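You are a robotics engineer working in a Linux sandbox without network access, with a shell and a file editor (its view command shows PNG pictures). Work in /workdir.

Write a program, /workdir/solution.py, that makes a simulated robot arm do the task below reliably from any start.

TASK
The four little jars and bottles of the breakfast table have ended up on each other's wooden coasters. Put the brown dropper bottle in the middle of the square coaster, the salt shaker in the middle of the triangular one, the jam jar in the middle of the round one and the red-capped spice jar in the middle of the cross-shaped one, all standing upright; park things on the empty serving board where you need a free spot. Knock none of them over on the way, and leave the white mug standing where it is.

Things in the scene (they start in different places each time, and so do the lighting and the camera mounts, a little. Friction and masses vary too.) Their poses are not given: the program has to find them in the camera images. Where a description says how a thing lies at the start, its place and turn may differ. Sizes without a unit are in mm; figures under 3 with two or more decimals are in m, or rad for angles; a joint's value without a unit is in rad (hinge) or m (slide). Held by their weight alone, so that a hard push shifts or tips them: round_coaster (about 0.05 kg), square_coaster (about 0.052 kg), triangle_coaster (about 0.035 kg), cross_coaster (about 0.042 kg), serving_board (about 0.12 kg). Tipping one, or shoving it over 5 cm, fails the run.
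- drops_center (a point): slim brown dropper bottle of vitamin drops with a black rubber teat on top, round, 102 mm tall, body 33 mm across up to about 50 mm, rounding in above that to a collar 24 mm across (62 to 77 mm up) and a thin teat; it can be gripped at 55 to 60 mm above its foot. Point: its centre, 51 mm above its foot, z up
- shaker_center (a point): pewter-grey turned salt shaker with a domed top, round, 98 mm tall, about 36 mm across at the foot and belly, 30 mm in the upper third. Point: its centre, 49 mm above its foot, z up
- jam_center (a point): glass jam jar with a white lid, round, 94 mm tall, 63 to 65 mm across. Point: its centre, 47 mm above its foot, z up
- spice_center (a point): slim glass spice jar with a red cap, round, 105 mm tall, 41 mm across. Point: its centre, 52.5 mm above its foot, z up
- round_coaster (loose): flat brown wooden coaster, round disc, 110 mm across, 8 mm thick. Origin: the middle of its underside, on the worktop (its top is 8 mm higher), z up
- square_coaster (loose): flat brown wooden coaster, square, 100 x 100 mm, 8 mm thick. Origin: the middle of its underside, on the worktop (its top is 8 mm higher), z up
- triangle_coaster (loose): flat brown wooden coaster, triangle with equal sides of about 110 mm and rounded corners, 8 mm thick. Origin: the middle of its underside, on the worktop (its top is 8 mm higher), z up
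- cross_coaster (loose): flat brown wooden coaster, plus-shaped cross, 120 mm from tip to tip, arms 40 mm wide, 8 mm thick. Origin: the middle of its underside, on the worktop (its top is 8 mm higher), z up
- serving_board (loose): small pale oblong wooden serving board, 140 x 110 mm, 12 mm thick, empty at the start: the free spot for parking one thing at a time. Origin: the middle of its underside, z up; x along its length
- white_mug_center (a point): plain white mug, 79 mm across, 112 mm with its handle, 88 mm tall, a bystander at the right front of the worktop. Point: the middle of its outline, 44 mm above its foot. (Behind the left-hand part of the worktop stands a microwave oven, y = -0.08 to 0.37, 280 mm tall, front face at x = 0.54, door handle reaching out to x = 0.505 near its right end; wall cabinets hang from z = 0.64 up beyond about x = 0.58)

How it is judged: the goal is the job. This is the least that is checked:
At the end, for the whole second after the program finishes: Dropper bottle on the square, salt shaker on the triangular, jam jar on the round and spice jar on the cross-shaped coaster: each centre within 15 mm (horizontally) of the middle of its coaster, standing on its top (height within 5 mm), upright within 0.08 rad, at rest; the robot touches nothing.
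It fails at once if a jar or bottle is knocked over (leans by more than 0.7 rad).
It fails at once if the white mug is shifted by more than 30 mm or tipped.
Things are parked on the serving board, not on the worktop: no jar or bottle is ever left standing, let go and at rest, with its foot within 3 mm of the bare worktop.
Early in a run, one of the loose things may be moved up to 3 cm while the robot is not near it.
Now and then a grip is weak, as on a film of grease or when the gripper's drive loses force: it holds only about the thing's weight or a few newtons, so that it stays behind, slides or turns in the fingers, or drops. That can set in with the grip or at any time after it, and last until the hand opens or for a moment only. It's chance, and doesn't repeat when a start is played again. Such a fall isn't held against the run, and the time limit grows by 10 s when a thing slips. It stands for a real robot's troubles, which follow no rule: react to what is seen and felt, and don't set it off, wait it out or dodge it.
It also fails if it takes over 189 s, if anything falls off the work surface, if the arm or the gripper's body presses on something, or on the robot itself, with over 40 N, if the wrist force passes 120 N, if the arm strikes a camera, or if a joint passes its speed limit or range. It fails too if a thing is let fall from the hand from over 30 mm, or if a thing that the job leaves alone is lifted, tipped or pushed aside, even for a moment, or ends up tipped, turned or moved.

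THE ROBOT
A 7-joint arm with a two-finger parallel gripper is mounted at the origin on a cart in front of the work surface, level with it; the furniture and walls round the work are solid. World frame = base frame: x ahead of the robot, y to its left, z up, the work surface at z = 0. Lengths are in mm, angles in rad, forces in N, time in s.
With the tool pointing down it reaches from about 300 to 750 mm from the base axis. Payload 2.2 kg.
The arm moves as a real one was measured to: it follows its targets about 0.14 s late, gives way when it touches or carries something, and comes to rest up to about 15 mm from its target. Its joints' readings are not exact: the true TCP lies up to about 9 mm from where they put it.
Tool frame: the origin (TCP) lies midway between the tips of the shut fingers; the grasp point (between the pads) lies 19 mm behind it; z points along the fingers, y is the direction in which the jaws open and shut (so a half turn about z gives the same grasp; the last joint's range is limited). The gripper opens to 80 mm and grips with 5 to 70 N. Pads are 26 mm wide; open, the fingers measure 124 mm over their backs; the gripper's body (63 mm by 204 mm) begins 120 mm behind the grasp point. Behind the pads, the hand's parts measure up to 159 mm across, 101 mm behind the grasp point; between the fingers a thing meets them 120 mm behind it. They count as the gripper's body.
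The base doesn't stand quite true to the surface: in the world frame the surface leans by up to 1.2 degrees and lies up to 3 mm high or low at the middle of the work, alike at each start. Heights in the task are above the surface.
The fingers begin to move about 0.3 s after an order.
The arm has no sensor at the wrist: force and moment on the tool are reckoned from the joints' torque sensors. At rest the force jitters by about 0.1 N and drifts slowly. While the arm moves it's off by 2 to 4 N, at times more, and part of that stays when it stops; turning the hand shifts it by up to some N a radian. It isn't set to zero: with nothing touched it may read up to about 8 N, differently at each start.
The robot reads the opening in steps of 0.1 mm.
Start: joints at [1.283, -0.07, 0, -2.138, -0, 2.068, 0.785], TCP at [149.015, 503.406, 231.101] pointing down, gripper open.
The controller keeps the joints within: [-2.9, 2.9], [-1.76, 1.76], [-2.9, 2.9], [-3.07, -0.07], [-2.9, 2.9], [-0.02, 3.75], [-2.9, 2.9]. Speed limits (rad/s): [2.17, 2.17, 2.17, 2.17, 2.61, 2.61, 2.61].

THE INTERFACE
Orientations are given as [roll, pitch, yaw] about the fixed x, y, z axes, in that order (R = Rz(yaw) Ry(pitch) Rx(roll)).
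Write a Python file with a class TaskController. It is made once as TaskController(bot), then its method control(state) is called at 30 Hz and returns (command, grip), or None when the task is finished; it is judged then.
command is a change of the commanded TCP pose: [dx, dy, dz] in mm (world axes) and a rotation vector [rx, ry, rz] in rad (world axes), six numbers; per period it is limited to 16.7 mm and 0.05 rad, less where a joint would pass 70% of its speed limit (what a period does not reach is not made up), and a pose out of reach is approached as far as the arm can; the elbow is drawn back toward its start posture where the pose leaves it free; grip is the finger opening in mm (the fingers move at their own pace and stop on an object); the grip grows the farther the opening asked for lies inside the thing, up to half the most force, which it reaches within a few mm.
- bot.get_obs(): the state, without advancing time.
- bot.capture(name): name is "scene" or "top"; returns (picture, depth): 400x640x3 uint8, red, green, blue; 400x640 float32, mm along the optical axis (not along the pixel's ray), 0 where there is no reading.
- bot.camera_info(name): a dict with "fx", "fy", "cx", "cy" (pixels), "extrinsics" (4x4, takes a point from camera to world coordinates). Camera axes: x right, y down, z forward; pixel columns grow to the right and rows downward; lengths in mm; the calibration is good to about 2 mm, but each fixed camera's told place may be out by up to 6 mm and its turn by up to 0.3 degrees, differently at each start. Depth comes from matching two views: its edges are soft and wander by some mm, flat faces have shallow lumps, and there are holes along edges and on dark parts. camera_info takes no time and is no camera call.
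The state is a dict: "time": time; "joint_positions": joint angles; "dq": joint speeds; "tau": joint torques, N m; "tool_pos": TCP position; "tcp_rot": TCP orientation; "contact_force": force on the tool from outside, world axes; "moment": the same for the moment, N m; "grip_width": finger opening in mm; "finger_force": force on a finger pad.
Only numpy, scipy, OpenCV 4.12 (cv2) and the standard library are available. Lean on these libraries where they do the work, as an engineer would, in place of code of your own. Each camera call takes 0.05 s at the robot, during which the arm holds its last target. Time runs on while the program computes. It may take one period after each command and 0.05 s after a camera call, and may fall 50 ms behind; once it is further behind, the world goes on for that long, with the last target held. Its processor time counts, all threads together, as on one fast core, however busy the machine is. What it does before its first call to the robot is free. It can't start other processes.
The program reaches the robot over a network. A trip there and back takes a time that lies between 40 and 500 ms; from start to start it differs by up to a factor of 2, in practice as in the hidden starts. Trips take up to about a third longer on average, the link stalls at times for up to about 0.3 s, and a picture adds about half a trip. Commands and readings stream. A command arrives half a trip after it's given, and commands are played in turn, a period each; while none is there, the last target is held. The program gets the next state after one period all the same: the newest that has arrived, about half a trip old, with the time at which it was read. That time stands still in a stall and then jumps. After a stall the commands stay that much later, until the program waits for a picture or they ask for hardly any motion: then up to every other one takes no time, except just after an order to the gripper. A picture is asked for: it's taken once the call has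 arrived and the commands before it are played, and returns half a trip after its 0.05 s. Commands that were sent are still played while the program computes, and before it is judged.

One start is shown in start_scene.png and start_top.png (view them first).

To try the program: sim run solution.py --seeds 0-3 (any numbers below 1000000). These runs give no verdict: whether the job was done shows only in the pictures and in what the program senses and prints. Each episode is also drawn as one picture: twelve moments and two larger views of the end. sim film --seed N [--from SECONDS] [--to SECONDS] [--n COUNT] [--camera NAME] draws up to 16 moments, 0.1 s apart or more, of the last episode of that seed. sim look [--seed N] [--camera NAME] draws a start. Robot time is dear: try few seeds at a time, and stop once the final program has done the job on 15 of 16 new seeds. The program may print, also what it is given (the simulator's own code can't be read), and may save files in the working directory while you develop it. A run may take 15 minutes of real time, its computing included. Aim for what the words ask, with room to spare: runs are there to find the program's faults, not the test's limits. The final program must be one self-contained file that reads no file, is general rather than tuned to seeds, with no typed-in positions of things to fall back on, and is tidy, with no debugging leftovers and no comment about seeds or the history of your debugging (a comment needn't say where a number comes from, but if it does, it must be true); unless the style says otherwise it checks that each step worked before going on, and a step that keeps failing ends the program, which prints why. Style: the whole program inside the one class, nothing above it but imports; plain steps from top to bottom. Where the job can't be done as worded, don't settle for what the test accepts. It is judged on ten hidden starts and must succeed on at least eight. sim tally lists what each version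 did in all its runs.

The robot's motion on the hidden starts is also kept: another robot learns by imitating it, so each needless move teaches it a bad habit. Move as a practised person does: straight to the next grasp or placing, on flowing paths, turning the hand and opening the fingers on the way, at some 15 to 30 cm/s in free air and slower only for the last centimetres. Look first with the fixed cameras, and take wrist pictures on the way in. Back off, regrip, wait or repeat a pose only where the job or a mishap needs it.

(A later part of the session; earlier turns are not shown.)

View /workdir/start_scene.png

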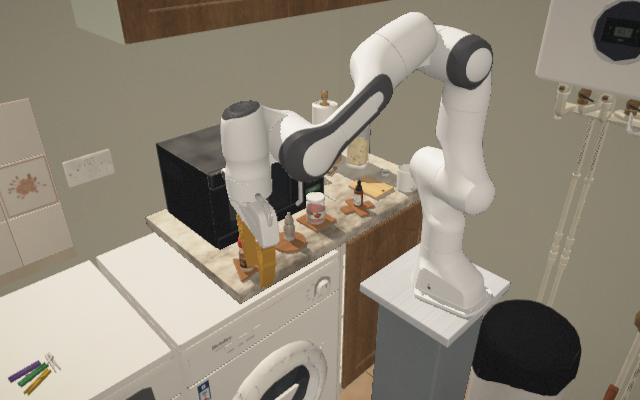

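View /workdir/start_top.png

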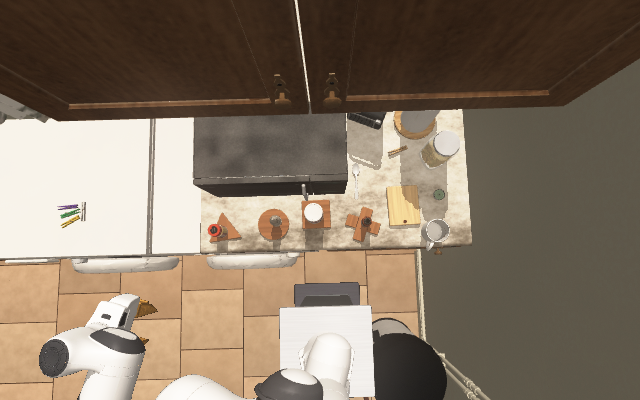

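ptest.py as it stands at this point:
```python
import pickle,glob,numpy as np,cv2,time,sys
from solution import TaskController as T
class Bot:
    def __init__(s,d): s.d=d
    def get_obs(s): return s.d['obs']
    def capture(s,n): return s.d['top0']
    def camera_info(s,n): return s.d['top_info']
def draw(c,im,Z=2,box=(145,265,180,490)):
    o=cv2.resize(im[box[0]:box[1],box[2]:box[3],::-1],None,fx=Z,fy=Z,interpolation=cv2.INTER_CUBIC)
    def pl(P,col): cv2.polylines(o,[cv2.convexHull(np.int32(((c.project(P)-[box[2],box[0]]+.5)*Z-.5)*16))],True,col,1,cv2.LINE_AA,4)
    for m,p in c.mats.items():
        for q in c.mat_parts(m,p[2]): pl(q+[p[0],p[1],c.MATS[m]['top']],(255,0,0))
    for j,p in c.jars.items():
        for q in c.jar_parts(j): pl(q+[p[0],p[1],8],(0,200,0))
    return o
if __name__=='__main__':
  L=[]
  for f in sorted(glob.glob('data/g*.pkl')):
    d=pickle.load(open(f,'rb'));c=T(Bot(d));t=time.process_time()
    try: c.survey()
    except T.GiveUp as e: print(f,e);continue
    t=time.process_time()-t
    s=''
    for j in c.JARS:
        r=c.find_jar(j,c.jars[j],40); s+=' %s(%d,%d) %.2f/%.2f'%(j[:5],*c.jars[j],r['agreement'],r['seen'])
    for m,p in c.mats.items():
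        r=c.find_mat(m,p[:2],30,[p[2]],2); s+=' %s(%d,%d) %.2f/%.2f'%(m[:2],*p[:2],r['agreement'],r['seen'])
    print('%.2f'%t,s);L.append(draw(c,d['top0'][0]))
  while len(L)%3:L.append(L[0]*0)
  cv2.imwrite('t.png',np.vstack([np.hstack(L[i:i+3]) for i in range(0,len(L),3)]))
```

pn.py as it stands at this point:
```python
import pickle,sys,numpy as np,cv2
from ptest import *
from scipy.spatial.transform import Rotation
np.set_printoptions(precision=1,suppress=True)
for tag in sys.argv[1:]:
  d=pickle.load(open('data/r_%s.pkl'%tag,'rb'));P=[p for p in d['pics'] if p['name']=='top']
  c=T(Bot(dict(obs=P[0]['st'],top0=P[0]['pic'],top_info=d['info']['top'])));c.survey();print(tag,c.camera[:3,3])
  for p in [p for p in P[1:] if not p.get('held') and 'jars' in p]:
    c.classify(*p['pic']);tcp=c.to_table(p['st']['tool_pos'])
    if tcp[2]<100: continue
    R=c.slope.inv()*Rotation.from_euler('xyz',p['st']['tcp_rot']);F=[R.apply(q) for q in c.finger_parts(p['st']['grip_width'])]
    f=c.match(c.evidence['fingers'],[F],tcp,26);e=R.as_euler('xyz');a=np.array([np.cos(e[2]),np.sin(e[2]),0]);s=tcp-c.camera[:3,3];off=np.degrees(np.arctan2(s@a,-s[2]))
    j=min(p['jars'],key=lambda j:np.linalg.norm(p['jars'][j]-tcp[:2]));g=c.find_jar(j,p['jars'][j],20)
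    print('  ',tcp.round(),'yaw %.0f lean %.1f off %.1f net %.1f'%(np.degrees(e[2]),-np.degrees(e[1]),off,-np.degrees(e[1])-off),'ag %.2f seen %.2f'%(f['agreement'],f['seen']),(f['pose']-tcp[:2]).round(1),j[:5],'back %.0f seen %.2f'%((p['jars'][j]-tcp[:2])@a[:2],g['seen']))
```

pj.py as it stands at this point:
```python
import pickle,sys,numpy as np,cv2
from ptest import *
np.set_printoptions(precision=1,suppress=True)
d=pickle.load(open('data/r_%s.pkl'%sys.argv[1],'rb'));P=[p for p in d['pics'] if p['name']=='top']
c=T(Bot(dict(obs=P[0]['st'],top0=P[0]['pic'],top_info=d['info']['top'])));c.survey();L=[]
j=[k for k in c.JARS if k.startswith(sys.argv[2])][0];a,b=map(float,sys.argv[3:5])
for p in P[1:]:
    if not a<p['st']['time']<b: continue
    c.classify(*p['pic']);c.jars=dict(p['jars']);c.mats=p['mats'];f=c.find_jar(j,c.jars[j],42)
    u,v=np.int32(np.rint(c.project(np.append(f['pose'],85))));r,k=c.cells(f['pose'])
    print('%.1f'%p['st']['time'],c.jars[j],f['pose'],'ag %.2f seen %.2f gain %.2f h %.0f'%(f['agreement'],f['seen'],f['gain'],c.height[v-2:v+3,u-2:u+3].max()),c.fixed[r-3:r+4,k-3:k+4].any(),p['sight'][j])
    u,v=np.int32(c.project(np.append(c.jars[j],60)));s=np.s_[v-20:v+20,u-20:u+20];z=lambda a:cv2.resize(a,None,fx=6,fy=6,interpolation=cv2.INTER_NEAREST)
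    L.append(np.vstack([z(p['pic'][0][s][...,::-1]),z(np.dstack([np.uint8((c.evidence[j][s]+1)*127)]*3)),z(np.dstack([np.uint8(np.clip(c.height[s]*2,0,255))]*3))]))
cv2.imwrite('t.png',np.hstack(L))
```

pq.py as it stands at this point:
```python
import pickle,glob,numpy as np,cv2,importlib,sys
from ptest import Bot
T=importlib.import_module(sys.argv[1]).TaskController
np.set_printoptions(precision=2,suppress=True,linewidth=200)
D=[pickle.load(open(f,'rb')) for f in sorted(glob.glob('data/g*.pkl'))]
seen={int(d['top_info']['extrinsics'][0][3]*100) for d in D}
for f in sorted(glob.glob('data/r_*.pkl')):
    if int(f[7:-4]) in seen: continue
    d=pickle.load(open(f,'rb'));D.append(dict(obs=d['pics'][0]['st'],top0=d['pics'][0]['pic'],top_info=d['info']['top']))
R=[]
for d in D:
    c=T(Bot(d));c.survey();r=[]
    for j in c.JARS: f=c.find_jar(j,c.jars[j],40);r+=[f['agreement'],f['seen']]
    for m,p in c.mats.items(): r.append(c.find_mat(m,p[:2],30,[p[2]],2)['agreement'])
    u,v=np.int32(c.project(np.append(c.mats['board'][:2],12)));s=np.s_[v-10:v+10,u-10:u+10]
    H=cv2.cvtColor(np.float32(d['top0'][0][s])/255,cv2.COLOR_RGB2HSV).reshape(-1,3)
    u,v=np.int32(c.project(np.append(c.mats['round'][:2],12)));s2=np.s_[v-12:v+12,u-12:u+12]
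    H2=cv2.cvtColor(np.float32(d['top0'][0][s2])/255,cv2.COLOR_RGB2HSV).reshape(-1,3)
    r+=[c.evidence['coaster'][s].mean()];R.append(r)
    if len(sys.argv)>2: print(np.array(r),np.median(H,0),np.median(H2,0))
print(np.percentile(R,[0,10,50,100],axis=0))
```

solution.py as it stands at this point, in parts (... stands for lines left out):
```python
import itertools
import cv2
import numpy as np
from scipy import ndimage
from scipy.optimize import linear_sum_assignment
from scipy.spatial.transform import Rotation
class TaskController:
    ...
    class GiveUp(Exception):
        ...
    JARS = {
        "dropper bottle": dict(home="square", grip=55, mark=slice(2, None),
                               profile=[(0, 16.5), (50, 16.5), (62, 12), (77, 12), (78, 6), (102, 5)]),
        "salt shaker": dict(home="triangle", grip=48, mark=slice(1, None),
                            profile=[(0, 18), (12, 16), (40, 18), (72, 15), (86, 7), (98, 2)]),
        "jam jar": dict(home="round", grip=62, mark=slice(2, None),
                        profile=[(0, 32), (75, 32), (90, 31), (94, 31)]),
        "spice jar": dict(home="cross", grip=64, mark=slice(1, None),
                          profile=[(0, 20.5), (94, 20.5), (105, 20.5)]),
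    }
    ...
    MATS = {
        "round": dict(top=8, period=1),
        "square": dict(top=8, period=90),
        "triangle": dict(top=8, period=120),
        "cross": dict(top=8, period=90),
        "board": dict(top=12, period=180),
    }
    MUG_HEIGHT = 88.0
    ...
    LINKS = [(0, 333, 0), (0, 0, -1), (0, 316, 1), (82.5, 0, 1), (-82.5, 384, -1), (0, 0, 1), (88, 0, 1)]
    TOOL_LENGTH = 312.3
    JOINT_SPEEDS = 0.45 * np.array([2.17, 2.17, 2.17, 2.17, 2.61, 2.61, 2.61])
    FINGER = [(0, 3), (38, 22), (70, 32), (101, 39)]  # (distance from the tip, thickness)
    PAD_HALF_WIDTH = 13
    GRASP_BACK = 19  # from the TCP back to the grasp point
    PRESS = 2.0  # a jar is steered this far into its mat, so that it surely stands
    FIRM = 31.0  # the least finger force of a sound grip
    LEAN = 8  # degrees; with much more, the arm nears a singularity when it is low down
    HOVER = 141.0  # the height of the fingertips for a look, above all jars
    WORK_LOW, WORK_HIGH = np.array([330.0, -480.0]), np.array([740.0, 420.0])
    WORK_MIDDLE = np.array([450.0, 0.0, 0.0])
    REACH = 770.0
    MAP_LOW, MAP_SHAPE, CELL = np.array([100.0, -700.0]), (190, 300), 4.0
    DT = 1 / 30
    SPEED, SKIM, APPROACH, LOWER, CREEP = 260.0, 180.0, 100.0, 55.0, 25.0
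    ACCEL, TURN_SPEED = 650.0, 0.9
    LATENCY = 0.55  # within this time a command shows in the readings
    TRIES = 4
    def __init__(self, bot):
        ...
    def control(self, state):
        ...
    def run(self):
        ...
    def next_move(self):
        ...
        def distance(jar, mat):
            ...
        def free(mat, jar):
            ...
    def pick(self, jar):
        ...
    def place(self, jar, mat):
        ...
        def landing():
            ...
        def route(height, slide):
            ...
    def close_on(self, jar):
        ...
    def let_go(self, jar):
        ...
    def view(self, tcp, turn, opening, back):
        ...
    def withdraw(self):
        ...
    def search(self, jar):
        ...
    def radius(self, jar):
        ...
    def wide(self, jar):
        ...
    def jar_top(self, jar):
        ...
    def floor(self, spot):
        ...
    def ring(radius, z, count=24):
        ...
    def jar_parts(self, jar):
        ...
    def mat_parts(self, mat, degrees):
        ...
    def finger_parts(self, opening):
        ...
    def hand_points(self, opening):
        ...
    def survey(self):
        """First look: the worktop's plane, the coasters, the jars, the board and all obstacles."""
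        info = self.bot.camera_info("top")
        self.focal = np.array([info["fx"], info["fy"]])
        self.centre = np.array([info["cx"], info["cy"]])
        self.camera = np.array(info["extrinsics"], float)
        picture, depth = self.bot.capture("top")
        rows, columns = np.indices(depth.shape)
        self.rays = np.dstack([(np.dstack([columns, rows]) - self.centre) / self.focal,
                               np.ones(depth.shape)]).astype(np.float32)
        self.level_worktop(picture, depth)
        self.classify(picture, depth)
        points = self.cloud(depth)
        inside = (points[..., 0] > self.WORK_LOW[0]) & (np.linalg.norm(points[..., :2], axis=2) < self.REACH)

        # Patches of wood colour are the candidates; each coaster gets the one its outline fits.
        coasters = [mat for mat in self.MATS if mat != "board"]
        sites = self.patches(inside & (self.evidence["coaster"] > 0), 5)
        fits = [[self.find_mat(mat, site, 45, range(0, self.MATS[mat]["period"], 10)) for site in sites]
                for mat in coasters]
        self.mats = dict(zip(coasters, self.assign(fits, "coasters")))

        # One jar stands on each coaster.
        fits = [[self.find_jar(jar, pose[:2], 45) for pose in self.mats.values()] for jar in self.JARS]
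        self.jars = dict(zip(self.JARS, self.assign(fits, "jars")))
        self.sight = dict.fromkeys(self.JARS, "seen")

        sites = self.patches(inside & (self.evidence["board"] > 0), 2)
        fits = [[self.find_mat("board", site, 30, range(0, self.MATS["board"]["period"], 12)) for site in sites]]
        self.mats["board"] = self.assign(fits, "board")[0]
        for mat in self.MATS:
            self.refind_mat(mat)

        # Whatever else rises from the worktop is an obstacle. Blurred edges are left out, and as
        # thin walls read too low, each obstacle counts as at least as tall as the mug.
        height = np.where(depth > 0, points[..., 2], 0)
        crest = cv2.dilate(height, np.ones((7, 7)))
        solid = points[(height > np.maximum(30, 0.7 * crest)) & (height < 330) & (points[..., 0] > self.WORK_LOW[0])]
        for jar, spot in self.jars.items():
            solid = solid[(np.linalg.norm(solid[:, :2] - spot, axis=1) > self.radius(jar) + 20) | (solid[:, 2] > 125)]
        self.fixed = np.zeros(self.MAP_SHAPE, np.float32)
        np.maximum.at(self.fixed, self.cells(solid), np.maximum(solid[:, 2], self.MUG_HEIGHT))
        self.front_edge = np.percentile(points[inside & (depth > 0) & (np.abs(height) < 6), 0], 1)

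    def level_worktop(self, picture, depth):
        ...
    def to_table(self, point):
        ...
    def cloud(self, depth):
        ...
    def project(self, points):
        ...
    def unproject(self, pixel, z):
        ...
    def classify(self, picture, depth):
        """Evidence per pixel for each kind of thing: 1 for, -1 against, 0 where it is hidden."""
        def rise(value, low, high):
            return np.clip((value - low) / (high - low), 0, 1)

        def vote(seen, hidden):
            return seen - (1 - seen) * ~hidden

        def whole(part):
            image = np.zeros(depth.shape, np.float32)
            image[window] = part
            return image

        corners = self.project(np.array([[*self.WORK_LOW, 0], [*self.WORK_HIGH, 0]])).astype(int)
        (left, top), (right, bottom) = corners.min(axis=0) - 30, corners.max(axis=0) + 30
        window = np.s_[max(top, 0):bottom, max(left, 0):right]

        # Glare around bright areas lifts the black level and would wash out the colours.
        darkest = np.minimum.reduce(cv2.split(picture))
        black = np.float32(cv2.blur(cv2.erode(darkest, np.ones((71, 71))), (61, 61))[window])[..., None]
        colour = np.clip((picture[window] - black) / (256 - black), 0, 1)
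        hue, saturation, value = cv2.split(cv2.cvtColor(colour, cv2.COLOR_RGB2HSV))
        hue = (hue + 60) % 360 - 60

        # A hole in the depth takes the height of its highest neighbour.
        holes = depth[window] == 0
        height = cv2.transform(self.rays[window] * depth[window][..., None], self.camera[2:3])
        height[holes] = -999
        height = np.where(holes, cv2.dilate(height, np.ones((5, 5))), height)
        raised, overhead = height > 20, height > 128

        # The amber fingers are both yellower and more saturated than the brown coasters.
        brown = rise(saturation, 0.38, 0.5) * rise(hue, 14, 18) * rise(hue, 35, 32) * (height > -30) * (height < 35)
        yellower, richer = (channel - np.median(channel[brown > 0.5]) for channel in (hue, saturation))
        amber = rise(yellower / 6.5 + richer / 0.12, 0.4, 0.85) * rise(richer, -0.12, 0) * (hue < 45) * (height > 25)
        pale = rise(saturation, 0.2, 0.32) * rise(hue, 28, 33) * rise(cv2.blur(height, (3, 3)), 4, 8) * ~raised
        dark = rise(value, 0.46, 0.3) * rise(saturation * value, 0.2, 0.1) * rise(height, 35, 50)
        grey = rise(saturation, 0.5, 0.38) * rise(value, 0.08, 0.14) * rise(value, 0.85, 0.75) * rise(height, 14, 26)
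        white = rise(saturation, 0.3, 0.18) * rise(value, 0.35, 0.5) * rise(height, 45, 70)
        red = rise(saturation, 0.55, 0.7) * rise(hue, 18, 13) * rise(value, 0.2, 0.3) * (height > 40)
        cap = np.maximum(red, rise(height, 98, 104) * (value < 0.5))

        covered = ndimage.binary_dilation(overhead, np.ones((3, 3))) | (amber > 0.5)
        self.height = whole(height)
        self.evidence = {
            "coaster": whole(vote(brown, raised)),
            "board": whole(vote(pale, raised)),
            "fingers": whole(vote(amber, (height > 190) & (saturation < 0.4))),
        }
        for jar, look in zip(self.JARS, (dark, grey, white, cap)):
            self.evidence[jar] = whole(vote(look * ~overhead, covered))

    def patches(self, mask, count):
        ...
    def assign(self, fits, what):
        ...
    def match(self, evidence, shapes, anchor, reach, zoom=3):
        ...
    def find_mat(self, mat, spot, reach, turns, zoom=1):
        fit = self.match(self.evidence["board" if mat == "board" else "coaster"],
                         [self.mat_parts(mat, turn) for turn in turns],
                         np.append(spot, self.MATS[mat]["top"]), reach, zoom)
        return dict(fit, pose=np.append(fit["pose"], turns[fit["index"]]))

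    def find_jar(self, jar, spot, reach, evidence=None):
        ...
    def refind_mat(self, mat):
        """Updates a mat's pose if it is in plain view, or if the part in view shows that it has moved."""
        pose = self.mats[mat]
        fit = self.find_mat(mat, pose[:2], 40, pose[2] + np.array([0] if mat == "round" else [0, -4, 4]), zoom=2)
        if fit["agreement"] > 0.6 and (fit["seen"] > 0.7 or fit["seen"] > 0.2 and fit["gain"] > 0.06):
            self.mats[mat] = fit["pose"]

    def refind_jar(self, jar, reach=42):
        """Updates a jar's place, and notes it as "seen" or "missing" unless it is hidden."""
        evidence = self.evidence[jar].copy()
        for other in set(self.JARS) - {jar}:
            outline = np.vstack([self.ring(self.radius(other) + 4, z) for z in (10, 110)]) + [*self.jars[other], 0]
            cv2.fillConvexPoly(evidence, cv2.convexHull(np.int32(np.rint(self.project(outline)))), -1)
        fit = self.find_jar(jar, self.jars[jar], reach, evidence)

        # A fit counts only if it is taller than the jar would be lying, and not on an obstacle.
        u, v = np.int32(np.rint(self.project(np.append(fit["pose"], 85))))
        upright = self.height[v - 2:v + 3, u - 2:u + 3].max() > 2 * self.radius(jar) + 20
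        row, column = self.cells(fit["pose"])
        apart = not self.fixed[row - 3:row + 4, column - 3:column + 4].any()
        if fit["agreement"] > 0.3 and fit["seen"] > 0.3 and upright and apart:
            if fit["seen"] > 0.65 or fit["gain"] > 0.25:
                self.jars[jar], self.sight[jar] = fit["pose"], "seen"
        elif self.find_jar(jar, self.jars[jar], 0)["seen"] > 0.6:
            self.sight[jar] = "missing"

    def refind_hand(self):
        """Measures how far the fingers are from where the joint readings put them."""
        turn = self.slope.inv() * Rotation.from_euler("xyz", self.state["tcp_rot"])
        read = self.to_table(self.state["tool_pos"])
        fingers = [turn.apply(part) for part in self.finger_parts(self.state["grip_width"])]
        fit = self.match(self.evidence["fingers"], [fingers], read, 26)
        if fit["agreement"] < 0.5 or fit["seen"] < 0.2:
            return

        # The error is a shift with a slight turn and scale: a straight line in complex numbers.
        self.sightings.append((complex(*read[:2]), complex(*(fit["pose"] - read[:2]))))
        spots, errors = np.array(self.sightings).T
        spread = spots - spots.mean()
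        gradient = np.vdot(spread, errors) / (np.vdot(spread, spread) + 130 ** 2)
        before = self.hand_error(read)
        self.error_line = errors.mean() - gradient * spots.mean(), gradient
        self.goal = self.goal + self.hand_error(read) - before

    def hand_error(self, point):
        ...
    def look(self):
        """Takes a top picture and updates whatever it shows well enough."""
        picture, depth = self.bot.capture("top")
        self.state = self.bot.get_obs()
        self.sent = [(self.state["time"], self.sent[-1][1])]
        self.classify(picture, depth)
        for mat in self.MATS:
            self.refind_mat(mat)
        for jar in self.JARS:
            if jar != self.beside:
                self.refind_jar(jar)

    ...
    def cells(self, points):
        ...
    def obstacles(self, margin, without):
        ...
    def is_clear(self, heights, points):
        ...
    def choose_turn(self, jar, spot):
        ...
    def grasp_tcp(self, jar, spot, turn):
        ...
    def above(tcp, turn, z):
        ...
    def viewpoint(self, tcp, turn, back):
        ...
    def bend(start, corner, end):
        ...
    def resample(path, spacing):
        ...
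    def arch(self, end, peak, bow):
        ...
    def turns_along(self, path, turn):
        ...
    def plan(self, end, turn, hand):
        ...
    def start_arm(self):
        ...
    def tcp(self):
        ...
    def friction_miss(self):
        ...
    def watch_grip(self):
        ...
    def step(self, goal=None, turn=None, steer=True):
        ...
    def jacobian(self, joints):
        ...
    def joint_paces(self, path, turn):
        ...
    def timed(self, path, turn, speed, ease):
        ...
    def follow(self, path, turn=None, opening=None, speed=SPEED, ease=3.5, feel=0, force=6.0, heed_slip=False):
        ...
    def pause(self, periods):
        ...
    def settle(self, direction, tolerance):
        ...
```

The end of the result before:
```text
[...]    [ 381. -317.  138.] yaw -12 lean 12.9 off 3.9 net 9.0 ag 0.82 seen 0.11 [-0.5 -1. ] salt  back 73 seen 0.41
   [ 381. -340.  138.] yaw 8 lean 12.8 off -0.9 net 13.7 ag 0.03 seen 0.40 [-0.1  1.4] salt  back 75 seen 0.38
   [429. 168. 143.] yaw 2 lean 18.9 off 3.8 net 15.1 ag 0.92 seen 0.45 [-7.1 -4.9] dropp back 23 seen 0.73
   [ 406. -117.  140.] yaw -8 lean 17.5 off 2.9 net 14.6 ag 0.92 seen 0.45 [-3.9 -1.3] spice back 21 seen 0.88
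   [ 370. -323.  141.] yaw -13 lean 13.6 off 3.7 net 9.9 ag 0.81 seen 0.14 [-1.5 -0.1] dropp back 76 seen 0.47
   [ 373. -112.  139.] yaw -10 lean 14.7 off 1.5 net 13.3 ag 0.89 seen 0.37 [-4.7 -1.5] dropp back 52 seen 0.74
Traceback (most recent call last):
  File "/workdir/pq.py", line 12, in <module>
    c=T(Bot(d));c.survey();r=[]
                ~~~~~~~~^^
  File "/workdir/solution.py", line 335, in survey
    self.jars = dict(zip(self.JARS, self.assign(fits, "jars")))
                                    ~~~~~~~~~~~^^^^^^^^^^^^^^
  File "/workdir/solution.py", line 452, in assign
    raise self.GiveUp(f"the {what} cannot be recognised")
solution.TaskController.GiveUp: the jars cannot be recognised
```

```bash
cd /workdir && cat > pk.py <<'E'
import pickle,glob,numpy as np,cv2,sys
from ptest import Bot
import v5a,solution
D=[pickle.load(open(f,'rb')) for f in sorted(glob.glob('data/g*.pkl'))]
S=[]
for d in D:
    c=v5a.TaskController(Bot(d));c.survey();S.append((c,d['top0'],c.jars))
for tag,idx in(('37972',(0,3,5,9)),('35752',(2,6,-1))):
  d=pickle.load(open('data/r_%s.pkl'%tag,'rb'));P=d['pics']
  for i in idx:
    c=v5a.TaskController(Bot(dict(obs=P[0]['st'],top0=P[0]['pic'],top_info=d['info']['top'])));c.survey();S.append((c,P[i]['pic'],P[i].get('jars',c.jars)))
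rows=[]
for j in list(c.JARS)[:2]+['spice jar']:
  L=[]
  for c,pic,jars in S:
    solution.TaskController.classify(c,*pic)
    u,v=np.int32(c.project(np.append(jars[j],70)));s=np.s_[v-11:v+12,u-11:u+12];z=lambda a:cv2.resize(a,None,fx=3,fy=3,interpolation=cv2.INTER_NEAREST)
    L.append(np.vstack([z(pic[0][s][...,::-1]),z(np.dstack([np.uint8((c.evidence[j][s]+1)*127)]*3)),z(np.dstack([np.uint8(np.clip(c.height[s]*2,0,255))]*3))]))
  rows.append(np.hstack(L))
cv2.imwrite('t.png',np.vstack(rows))
E
python3 pk.py
```

View /workdir/t.png

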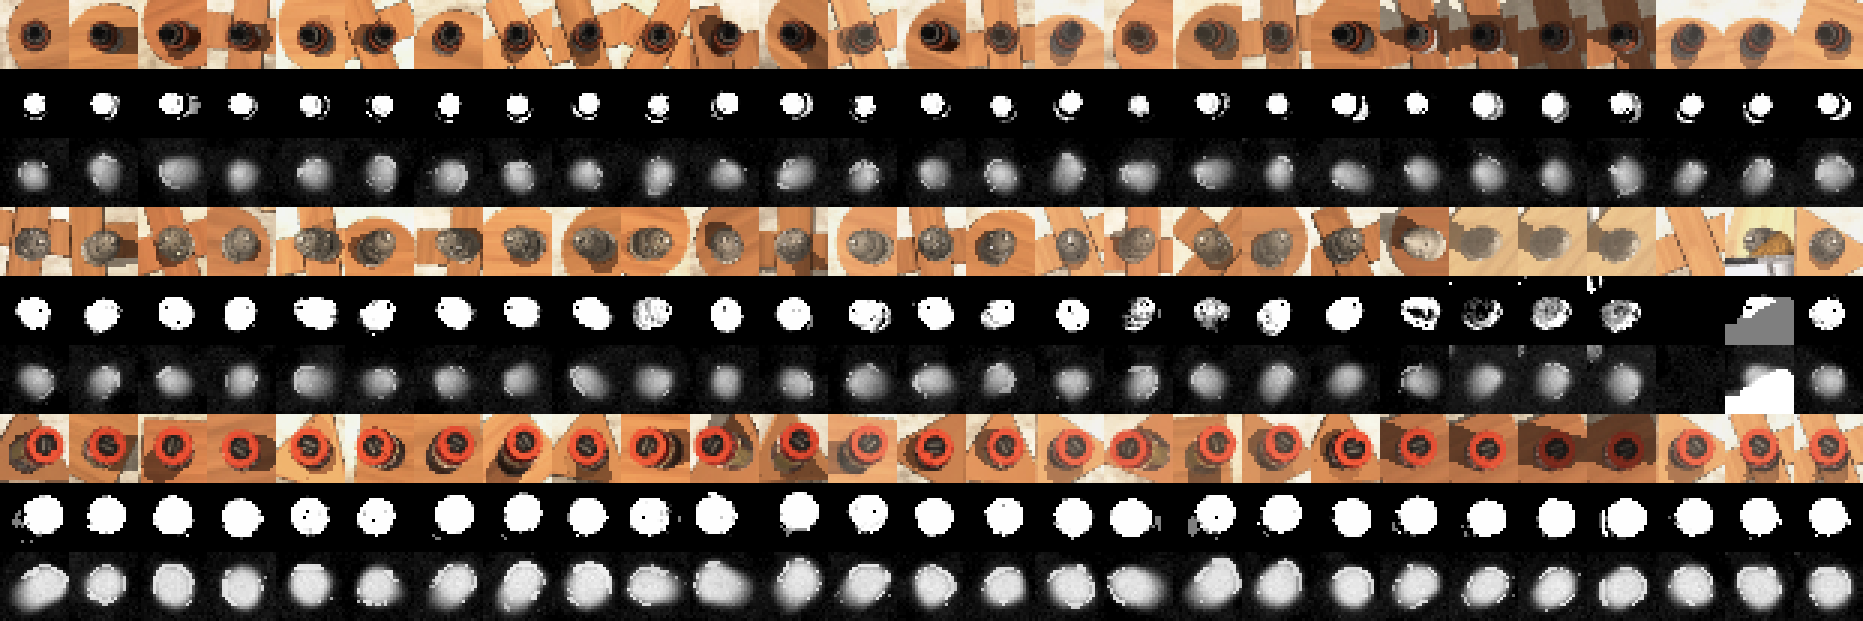

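```bash
cd /workdir && cat > ed.py <<'E'
exec(open('edl.py').read())
between('''        dark = rise(''','''        white = rise(''','''
        # Colour gives a jar's sharp outline; where the depth leaves no doubt, less is asked of it.
        dark = rise(value, 0.46, 0.3) * np.maximum(rise(saturation * value, 0.2, 0.1) * rise(height, 35, 50),
                                                   rise(height, 62, 72))
        grey = np.maximum(rise(saturation, 0.52, 0.4) * rise(value, 0.85, 0.75) * rise(height, 14, 26),
                          rise(height, 42, 52) * (saturation < 0.7)) * rise(value, 0.05, 0.1)
''')
rep('rise(hue, 35, 32)','rise(hue, 34, 31)')
rep('''        # Patches of wood colour are the candidates; each coaster gets the one its outline fits.
''','''        # Brown patches with something on them are the candidates; each coaster gets the one its outline fits.
''')
rep('''        sites = self.patches(inside & (self.evidence["coaster"] > 0), 5)
''','''        laden = cv2.dilate(self.height, cv2.getStructuringElement(cv2.MORPH_ELLIPSE, (41, 41))) > 60
        sites = self.patches(inside & laden & (self.evidence["coaster"] > 0), 5)
''')
save()
E
python3 ed.py; python3 pq.py solution v | tail -11; python3 pk.py; python3 pn.py 37972 | cut -c1-200; cp t.png s.png; python3 pj.py 37972 drop 49 80
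cat > pd.py <<'E'
import pickle,glob,numpy as np
from ptest import Bot
import v5a,solution
np.set_printoptions(precision=1,suppress=True,linewidth=200)
R=[]
for f in sorted(glob.glob('data/g*.pkl')):
    d=pickle.load(open(f,'rb'));a=v5a.TaskController(Bot(d));a.survey();b=solution.TaskController(Bot(d));b.survey()
    R.append([np.linalg.norm(a.jars[j]-b.jars[j]) for j in a.jars]+[np.linalg.norm((a.mats[j]-b.mats[j])[:2]) for j in a.mats]+[np.linalg.norm(b.jars[j]-min((m[:2] for m in b.mats.values()),key=lambda m:np.linalg.norm(m-b.jars[j]))) for j in a.jars])
print(np.percentile(R,[50,90,100],axis=0))
E
python3 pd.py
```

View /workdir/s.png

```text
[ 0.86  0.77  0.96  0.89  0.97  0.91  0.98  0.9   0.95  0.88  0.95  0.91  0.78 -1.  ] [40.    0.35  0.97] [24.92  0.59  0.78]
[ 0.96  0.82  0.9   0.83  0.97  0.91  0.96  0.88  0.97  0.96  0.85  0.9   0.87 -0.99] [41.02  0.39  0.97] [25.91  0.61  0.84]
[ 0.87  0.8   0.99  0.89  0.96  0.9   0.96  0.9   0.97  0.98  0.94  0.94  0.9  -0.99] [40.37  0.43  0.97] [22.77  0.64  0.81]
37972 [ 355.4  -25.  1383.3]
   [420. 344. 142.] yaw 4 lean 19.2 off 4.2 net 15.0 ag 0.91 seen 0.47 [-8.  -6.4] salt  back 33 seen 0.89
   [407.  48. 145.] yaw 2 lean 17.5 off 2.5 net 15.0 ag 0.91 seen 0.47 [-5.8 -3.6] jam j back 18 seen 0.93
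   [ 376. -310.  141.] yaw -12 lean 13.7 off 3.7 net 10.0 ag 0.84 seen 0.14 [-2.3 -0.3] salt  back 77 seen 0.86
   [ 381. -317.  138.] yaw -12 lean 12.9 off 3.9 net 9.0 ag 0.81 seen 0.11 [-0.5 -1. ] salt  back 73 seen 0.90
   [ 381. -340.  138.] yaw 8 lean 12.8 off -0.9 net 13.7 ag 0.03 seen 0.40 [-0.3  1.3] salt  back 75 seen 0.83
   [429. 168. 143.] yaw 2 lean 18.9 off 3.8 net 15.1 ag 0.92 seen 0.45 [-7.1 -4.9] dropp back 23 seen 0.78
   [ 406. -117.  140.] yaw -8 lean 17.5 off 2.9 net 14.6 ag 0.92 seen 0.45 [-4.2 -1.5] spice back 21 seen 0.88
   [ 370. -323.  141.] yaw -13 lean 13.6 off 3.7 net 9.9 ag 0.80 seen 0.14 [-1.5 -0.1] dropp back 76 seen 0.77
   [ 373. -112.  139.] yaw -10 lean 14.7 off 1.5 net 13.3 ag 0.88 seen 0.37 [-4.7 -1.5] dropp back 52 seen 0.80
50.4 [452.1 168.3] [452.1 168.3] ag 0.92 seen 0.78 gain 0.00 h 106 False seen
57.1 [ 443.9 -344.8] [ 416.8 -321.5] ag 0.00 seen 0.00 gain 0.00 h 392 False hidden
60.0 [ 443.9 -344.8] [ 444.6 -338.2] ag 0.84 seen 0.73 gain 0.34 h 105 False hidden
65.8 [ 443.9 -344.8] [ 445.5 -337.9] ag 0.96 seen 0.80 gain 0.40 h 107 False hidden
69.5 [ 443.9 -344.8] [ 445.8 -338.6] ag 0.93 seen 0.77 gain 0.41 h 103 False hidden
75.2 [ 424.8 -120.4] [437.7 -79.8] ag 0.91 seen 0.04 gain 0.03 h 274 False hidden
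77.3 [ 425.4 -118.2] [ 425.4 -118.8] ag 0.97 seen 0.80 gain 0.00 h 103 False seen
Traceback (most recent call last):
  File "/workdir/pq.py", line 12, in <module>
    c=T(Bot(d));c.survey();r=[]
                ~~~~~~~~^^
  File "/workdir/solution.py", line 336, in survey
    self.jars = dict(zip(self.JARS, self.assign(fits, "jars")))
                                    ~~~~~~~~~~~^^^^^^^^^^^^^^
  File "/workdir/solution.py", line 457, in assign
    raise self.GiveUp(f"the {what} cannot be recognised")
solution.TaskController.GiveUp: the jars cannot be recognised
Traceback (most recent call last):
  File "/workdir/pd.py", line 7, in <module>
    d=pickle.load(open(f,'rb'));a=v5a.TaskController(Bot(d));a.survey();b=solution.TaskController(Bot(d));b.survey()
                                                                                                          ~~~~~~~~^^
  File "/workdir/solution.py", line 336, in survey
    self.jars = dict(zip(self.JARS, self.assign(fits, "jars")))
                                    ~~~~~~~~~~~^^^^^^^^^^^^^^
  File "/workdir/solution.py", line 457, in assign
    raise self.GiveUp(f"the {what} cannot be recognised")
solution.TaskController.GiveUp: the jars cannot be recognised
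```

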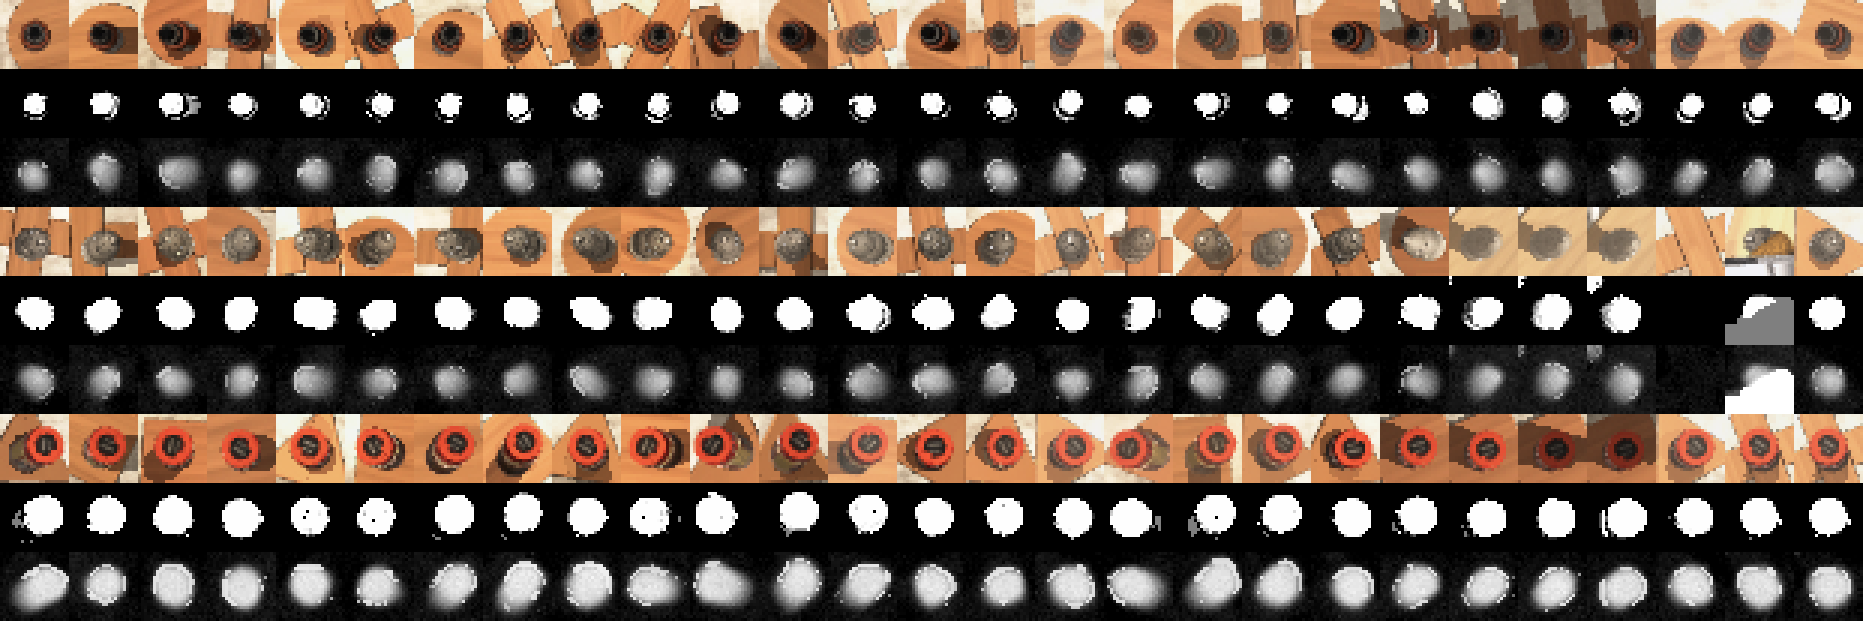

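```bash
cd /workdir && cat > ed.py <<'E'
exec(open('edl.py').read())
between('''        # Brown patches with something''','''        # Whatever else rises''','''        # The board is the largest empty piece of wood. Each coaster gets the brown patch that its outline fits.
        self.mats = {}
        coasters = [mat for mat in self.MATS if mat != "board"]
        for kind, mats in (("board", ["board"]), ("coasters", coasters)):
            sites = self.patches(inside & (self.evidence[kind] > 0), len(mats) + 1)
            fits = [[self.find_mat(mat, site, 45, range(0, self.MATS[mat]["period"], 10)) for site in sites]
                    for mat in mats]
            self.mats.update(zip(mats, self.assign(fits, kind)))
            for mat in mats:
                self.refind_mat(mat)

        # One jar stands on each coaster.
        fits = [[self.find_jar(jar, self.mats[mat][:2], 45) for mat in coasters] for jar in self.JARS]
        self.jars = dict(zip(self.JARS, self.assign(fits, "jars")))
        self.sight = dict.fromkeys(self.JARS, "seen")

''')
rep('"coaster": whole(','"coasters": whole(')
rep('self.evidence["board" if mat == "board" else "coaster"]','self.evidence["board" if mat == "board" else "coasters"]')
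rep('rise(hue, 34, 31)','rise(hue, 35, 32)')
rep('rise(hue, 28, 33)','rise(hue, 26, 31)')
rep('''            self.mats[mat] = fit["pose"]

''','''            self.mats[mat] = pose = fit["pose"]
        if mat == "board":  # in some lights it is as brown as a coaster
            self.rule_out(self.evidence["coasters"], self.mat_parts(mat, pose[2])[0] + [*pose[:2], self.MATS[mat]["top"]])

    def rule_out(self, evidence, corners):
        cv2.fillConvexPoly(evidence, cv2.convexHull(np.int32(np.rint(self.project(corners)))), -1)

''')
rep('''            cv2.fillConvexPoly(evidence, cv2.convexHull(np.int32(np.rint(self.project(outline)))), -1)
''','''            self.rule_out(evidence, outline)
''')
rep('''        for mat in self.MATS:
            self.refind_mat(mat)
        for jar''','''        for mat in self.mats:
            self.refind_mat(mat)
        for jar''')
rep('fit["seen"] < 0.2:','fit["seen"] < 0.1:')
save()
E
python3 ed.py; sed -i "s/c.evidence\['coaster'\]/c.evidence['coasters']/" pq.py; python3 pq.py solution v; python3 pd.py; python3 ptest.py | cut -c1-5 | xargs
```

View /workdir/t.png

```text
[ 0.86  0.76  0.96  0.9   0.97  0.91  0.98  0.9   0.78  0.95  0.88  0.95  0.91 -1.  ] [40.    0.35  0.97] [24.92  0.59  0.78]
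[ 0.96  0.82  0.9   0.83  0.97  0.91  0.96  0.89  0.89  0.97  0.96  0.85  0.9  -1.  ] [41.02  0.39  0.97] [25.91  0.61  0.84]
[ 0.87  0.8   0.99  0.9   0.96  0.9   0.96  0.9   0.9   0.97  0.98  0.94  0.94 -1.  ] [40.37  0.43  0.97] [22.77  0.64  0.81]
[ 0.92  0.78  0.95  0.9   0.98  0.92  0.97  0.88  0.88  0.96  0.95  0.78  0.95 -1.  ] [33.67  0.4   0.95] [24.37  0.6   0.78]
[ 0.88  0.72  0.97  0.91  0.97  0.92  0.91  0.83  0.88  0.94  0.86  0.96  0.86 -1.  ] [53.68  0.29  0.95] [26.72  0.58  0.91]
[ 0.9   0.75  0.78  0.84  0.99  0.95  0.9   0.85  0.87  0.91  0.92  0.91  0.91 -1.  ] [52.21  0.32  0.95] [25.35  0.63  0.85]
[ 0.94  0.82  0.9   0.86  0.97  0.93  0.99  0.92  0.78  0.96  0.89  0.96  0.85 -1.  ] [36.7   0.44  0.91] [25.85  0.61  0.85]
[ 0.94  0.8   0.86  0.84  0.97  0.92  0.96  0.88  0.86  0.92  0.93  0.83  0.92 -1.  ] [45.16  0.38  0.95] [27.83  0.57  0.92]
[ 0.92  0.79  0.87  0.88  0.96  0.91  0.94  0.87  0.9   0.93  0.9   0.96  0.92 -1.  ] [40.    0.39  0.95] [25.85  0.62  0.8 ]
[ 0.88  0.75  0.92  0.83  0.97  0.92  0.95  0.85  0.86  0.95  0.94  0.94  0.95 -1.  ] [55.07  0.31  0.95] [25.14  0.63  0.84]
[ 0.85  0.79  0.97  0.88  0.94  0.89  0.97  0.88  0.89  0.96  0.89  0.88  0.94 -1.  ] [36.42  0.42  0.94] [24.31  0.62  0.75]
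[ 0.98  0.8   0.97  0.89  0.97  0.91  0.97  0.87  0.84  0.96  0.92  0.91  0.91 -1.  ] [39.57  0.38  0.98] [24.74  0.61  0.76]
[ 0.79  0.74  0.96  0.82  0.97  0.91  0.9   0.85  0.86  0.95  0.93  0.79  0.93 -1.  ] [44.72  0.34  0.94] [26.46  0.54  0.89]
[ 0.83  0.77  1.    0.95  0.97  0.93  0.97  0.89  0.88  0.93  0.89  0.96  0.87 -1.  ] [36.25  0.4   0.95] [24.41  0.61  0.78]
[ 0.95  0.82  0.87  0.83  0.97  0.92  0.94  0.86  0.85  0.94  0.96  0.89  0.98 -1.  ] [35.51  0.4   0.95] [25.45  0.61  0.85]
[ 0.96  0.78  0.99  0.91  0.98  0.93  0.96  0.88  0.88  0.97  0.88  0.97  0.93 -1.  ] [51.29  0.26  0.95] [27.41  0.49  0.91]
[ 0.95  0.84  0.74  0.79  0.94  0.9   0.98  0.91  0.87  0.99  0.92  0.97  0.97 -1.  ] [38.79  0.4   0.97] [24.    0.58  0.87]
[ 0.83  0.76  0.93  0.83  0.94  0.9   0.96  0.87  0.82  0.99  0.98  0.87  0.97 -1.  ] [39.41  0.42  0.96] [24.96  0.58  0.78]
[ 0.89  0.75  0.94  0.85  0.96  0.91  0.97  0.89  0.89  0.96  0.87  0.9   0.95 -1.  ] [39.57  0.38  0.96] [25.64  0.56  0.82]
[ 0.89  0.79  0.96  0.88  0.97  0.91  0.93  0.88  0.86  0.95  0.81  0.95  0.88 -1.  ] [44.49  0.36  0.96] [24.31  0.61  0.78]
[ 0.85  0.76  0.88  0.85  0.98  0.94  0.95  0.88  0.88  0.93  0.96  0.97  0.93 -1.  ] [33.55  0.41  0.9 ] [23.28  0.6   0.73]
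[[ 0.79  0.72  0.74  0.79  0.94  0.89  0.9   0.83  0.78  0.91  0.81  0.78  0.85 -1.  ]
 [ 0.83  0.75  0.86  0.83  0.94  0.9   0.91  0.85  0.82  0.93  0.87  0.83  0.87 -1.  ]
 [ 0.89  0.78  0.94  0.86  0.97  0.91  0.96  0.88  0.87  0.95  0.92  0.94  0.93 -1.  ]
 [ 0.98  0.84  1.    0.95  0.99  0.95  0.99  0.92  0.9   0.99  0.98  0.97  0.98 -1.  ]]
[[ 0.6  1.   0.   0.2  0.   0.   0.   0.   0.7 12.6 11.5  4.7  6.3]
 [ 1.2  2.2  0.5  0.7  0.9  2.   1.7  0.9  1.5 21.4 17.3  6.  15.9]
 [ 1.4  3.3  0.9  1.   1.2  3.6  3.4  0.9  3.2 22.2 18.5  6.9 20.3]]
0.32 0.28 0.26 0.26 0.25 0.25 0.24 0.25 0.24 0.25 0.25 0.27 0.28 0.29 0.30 0.28 0.25 0.26 0.27 0.26
```

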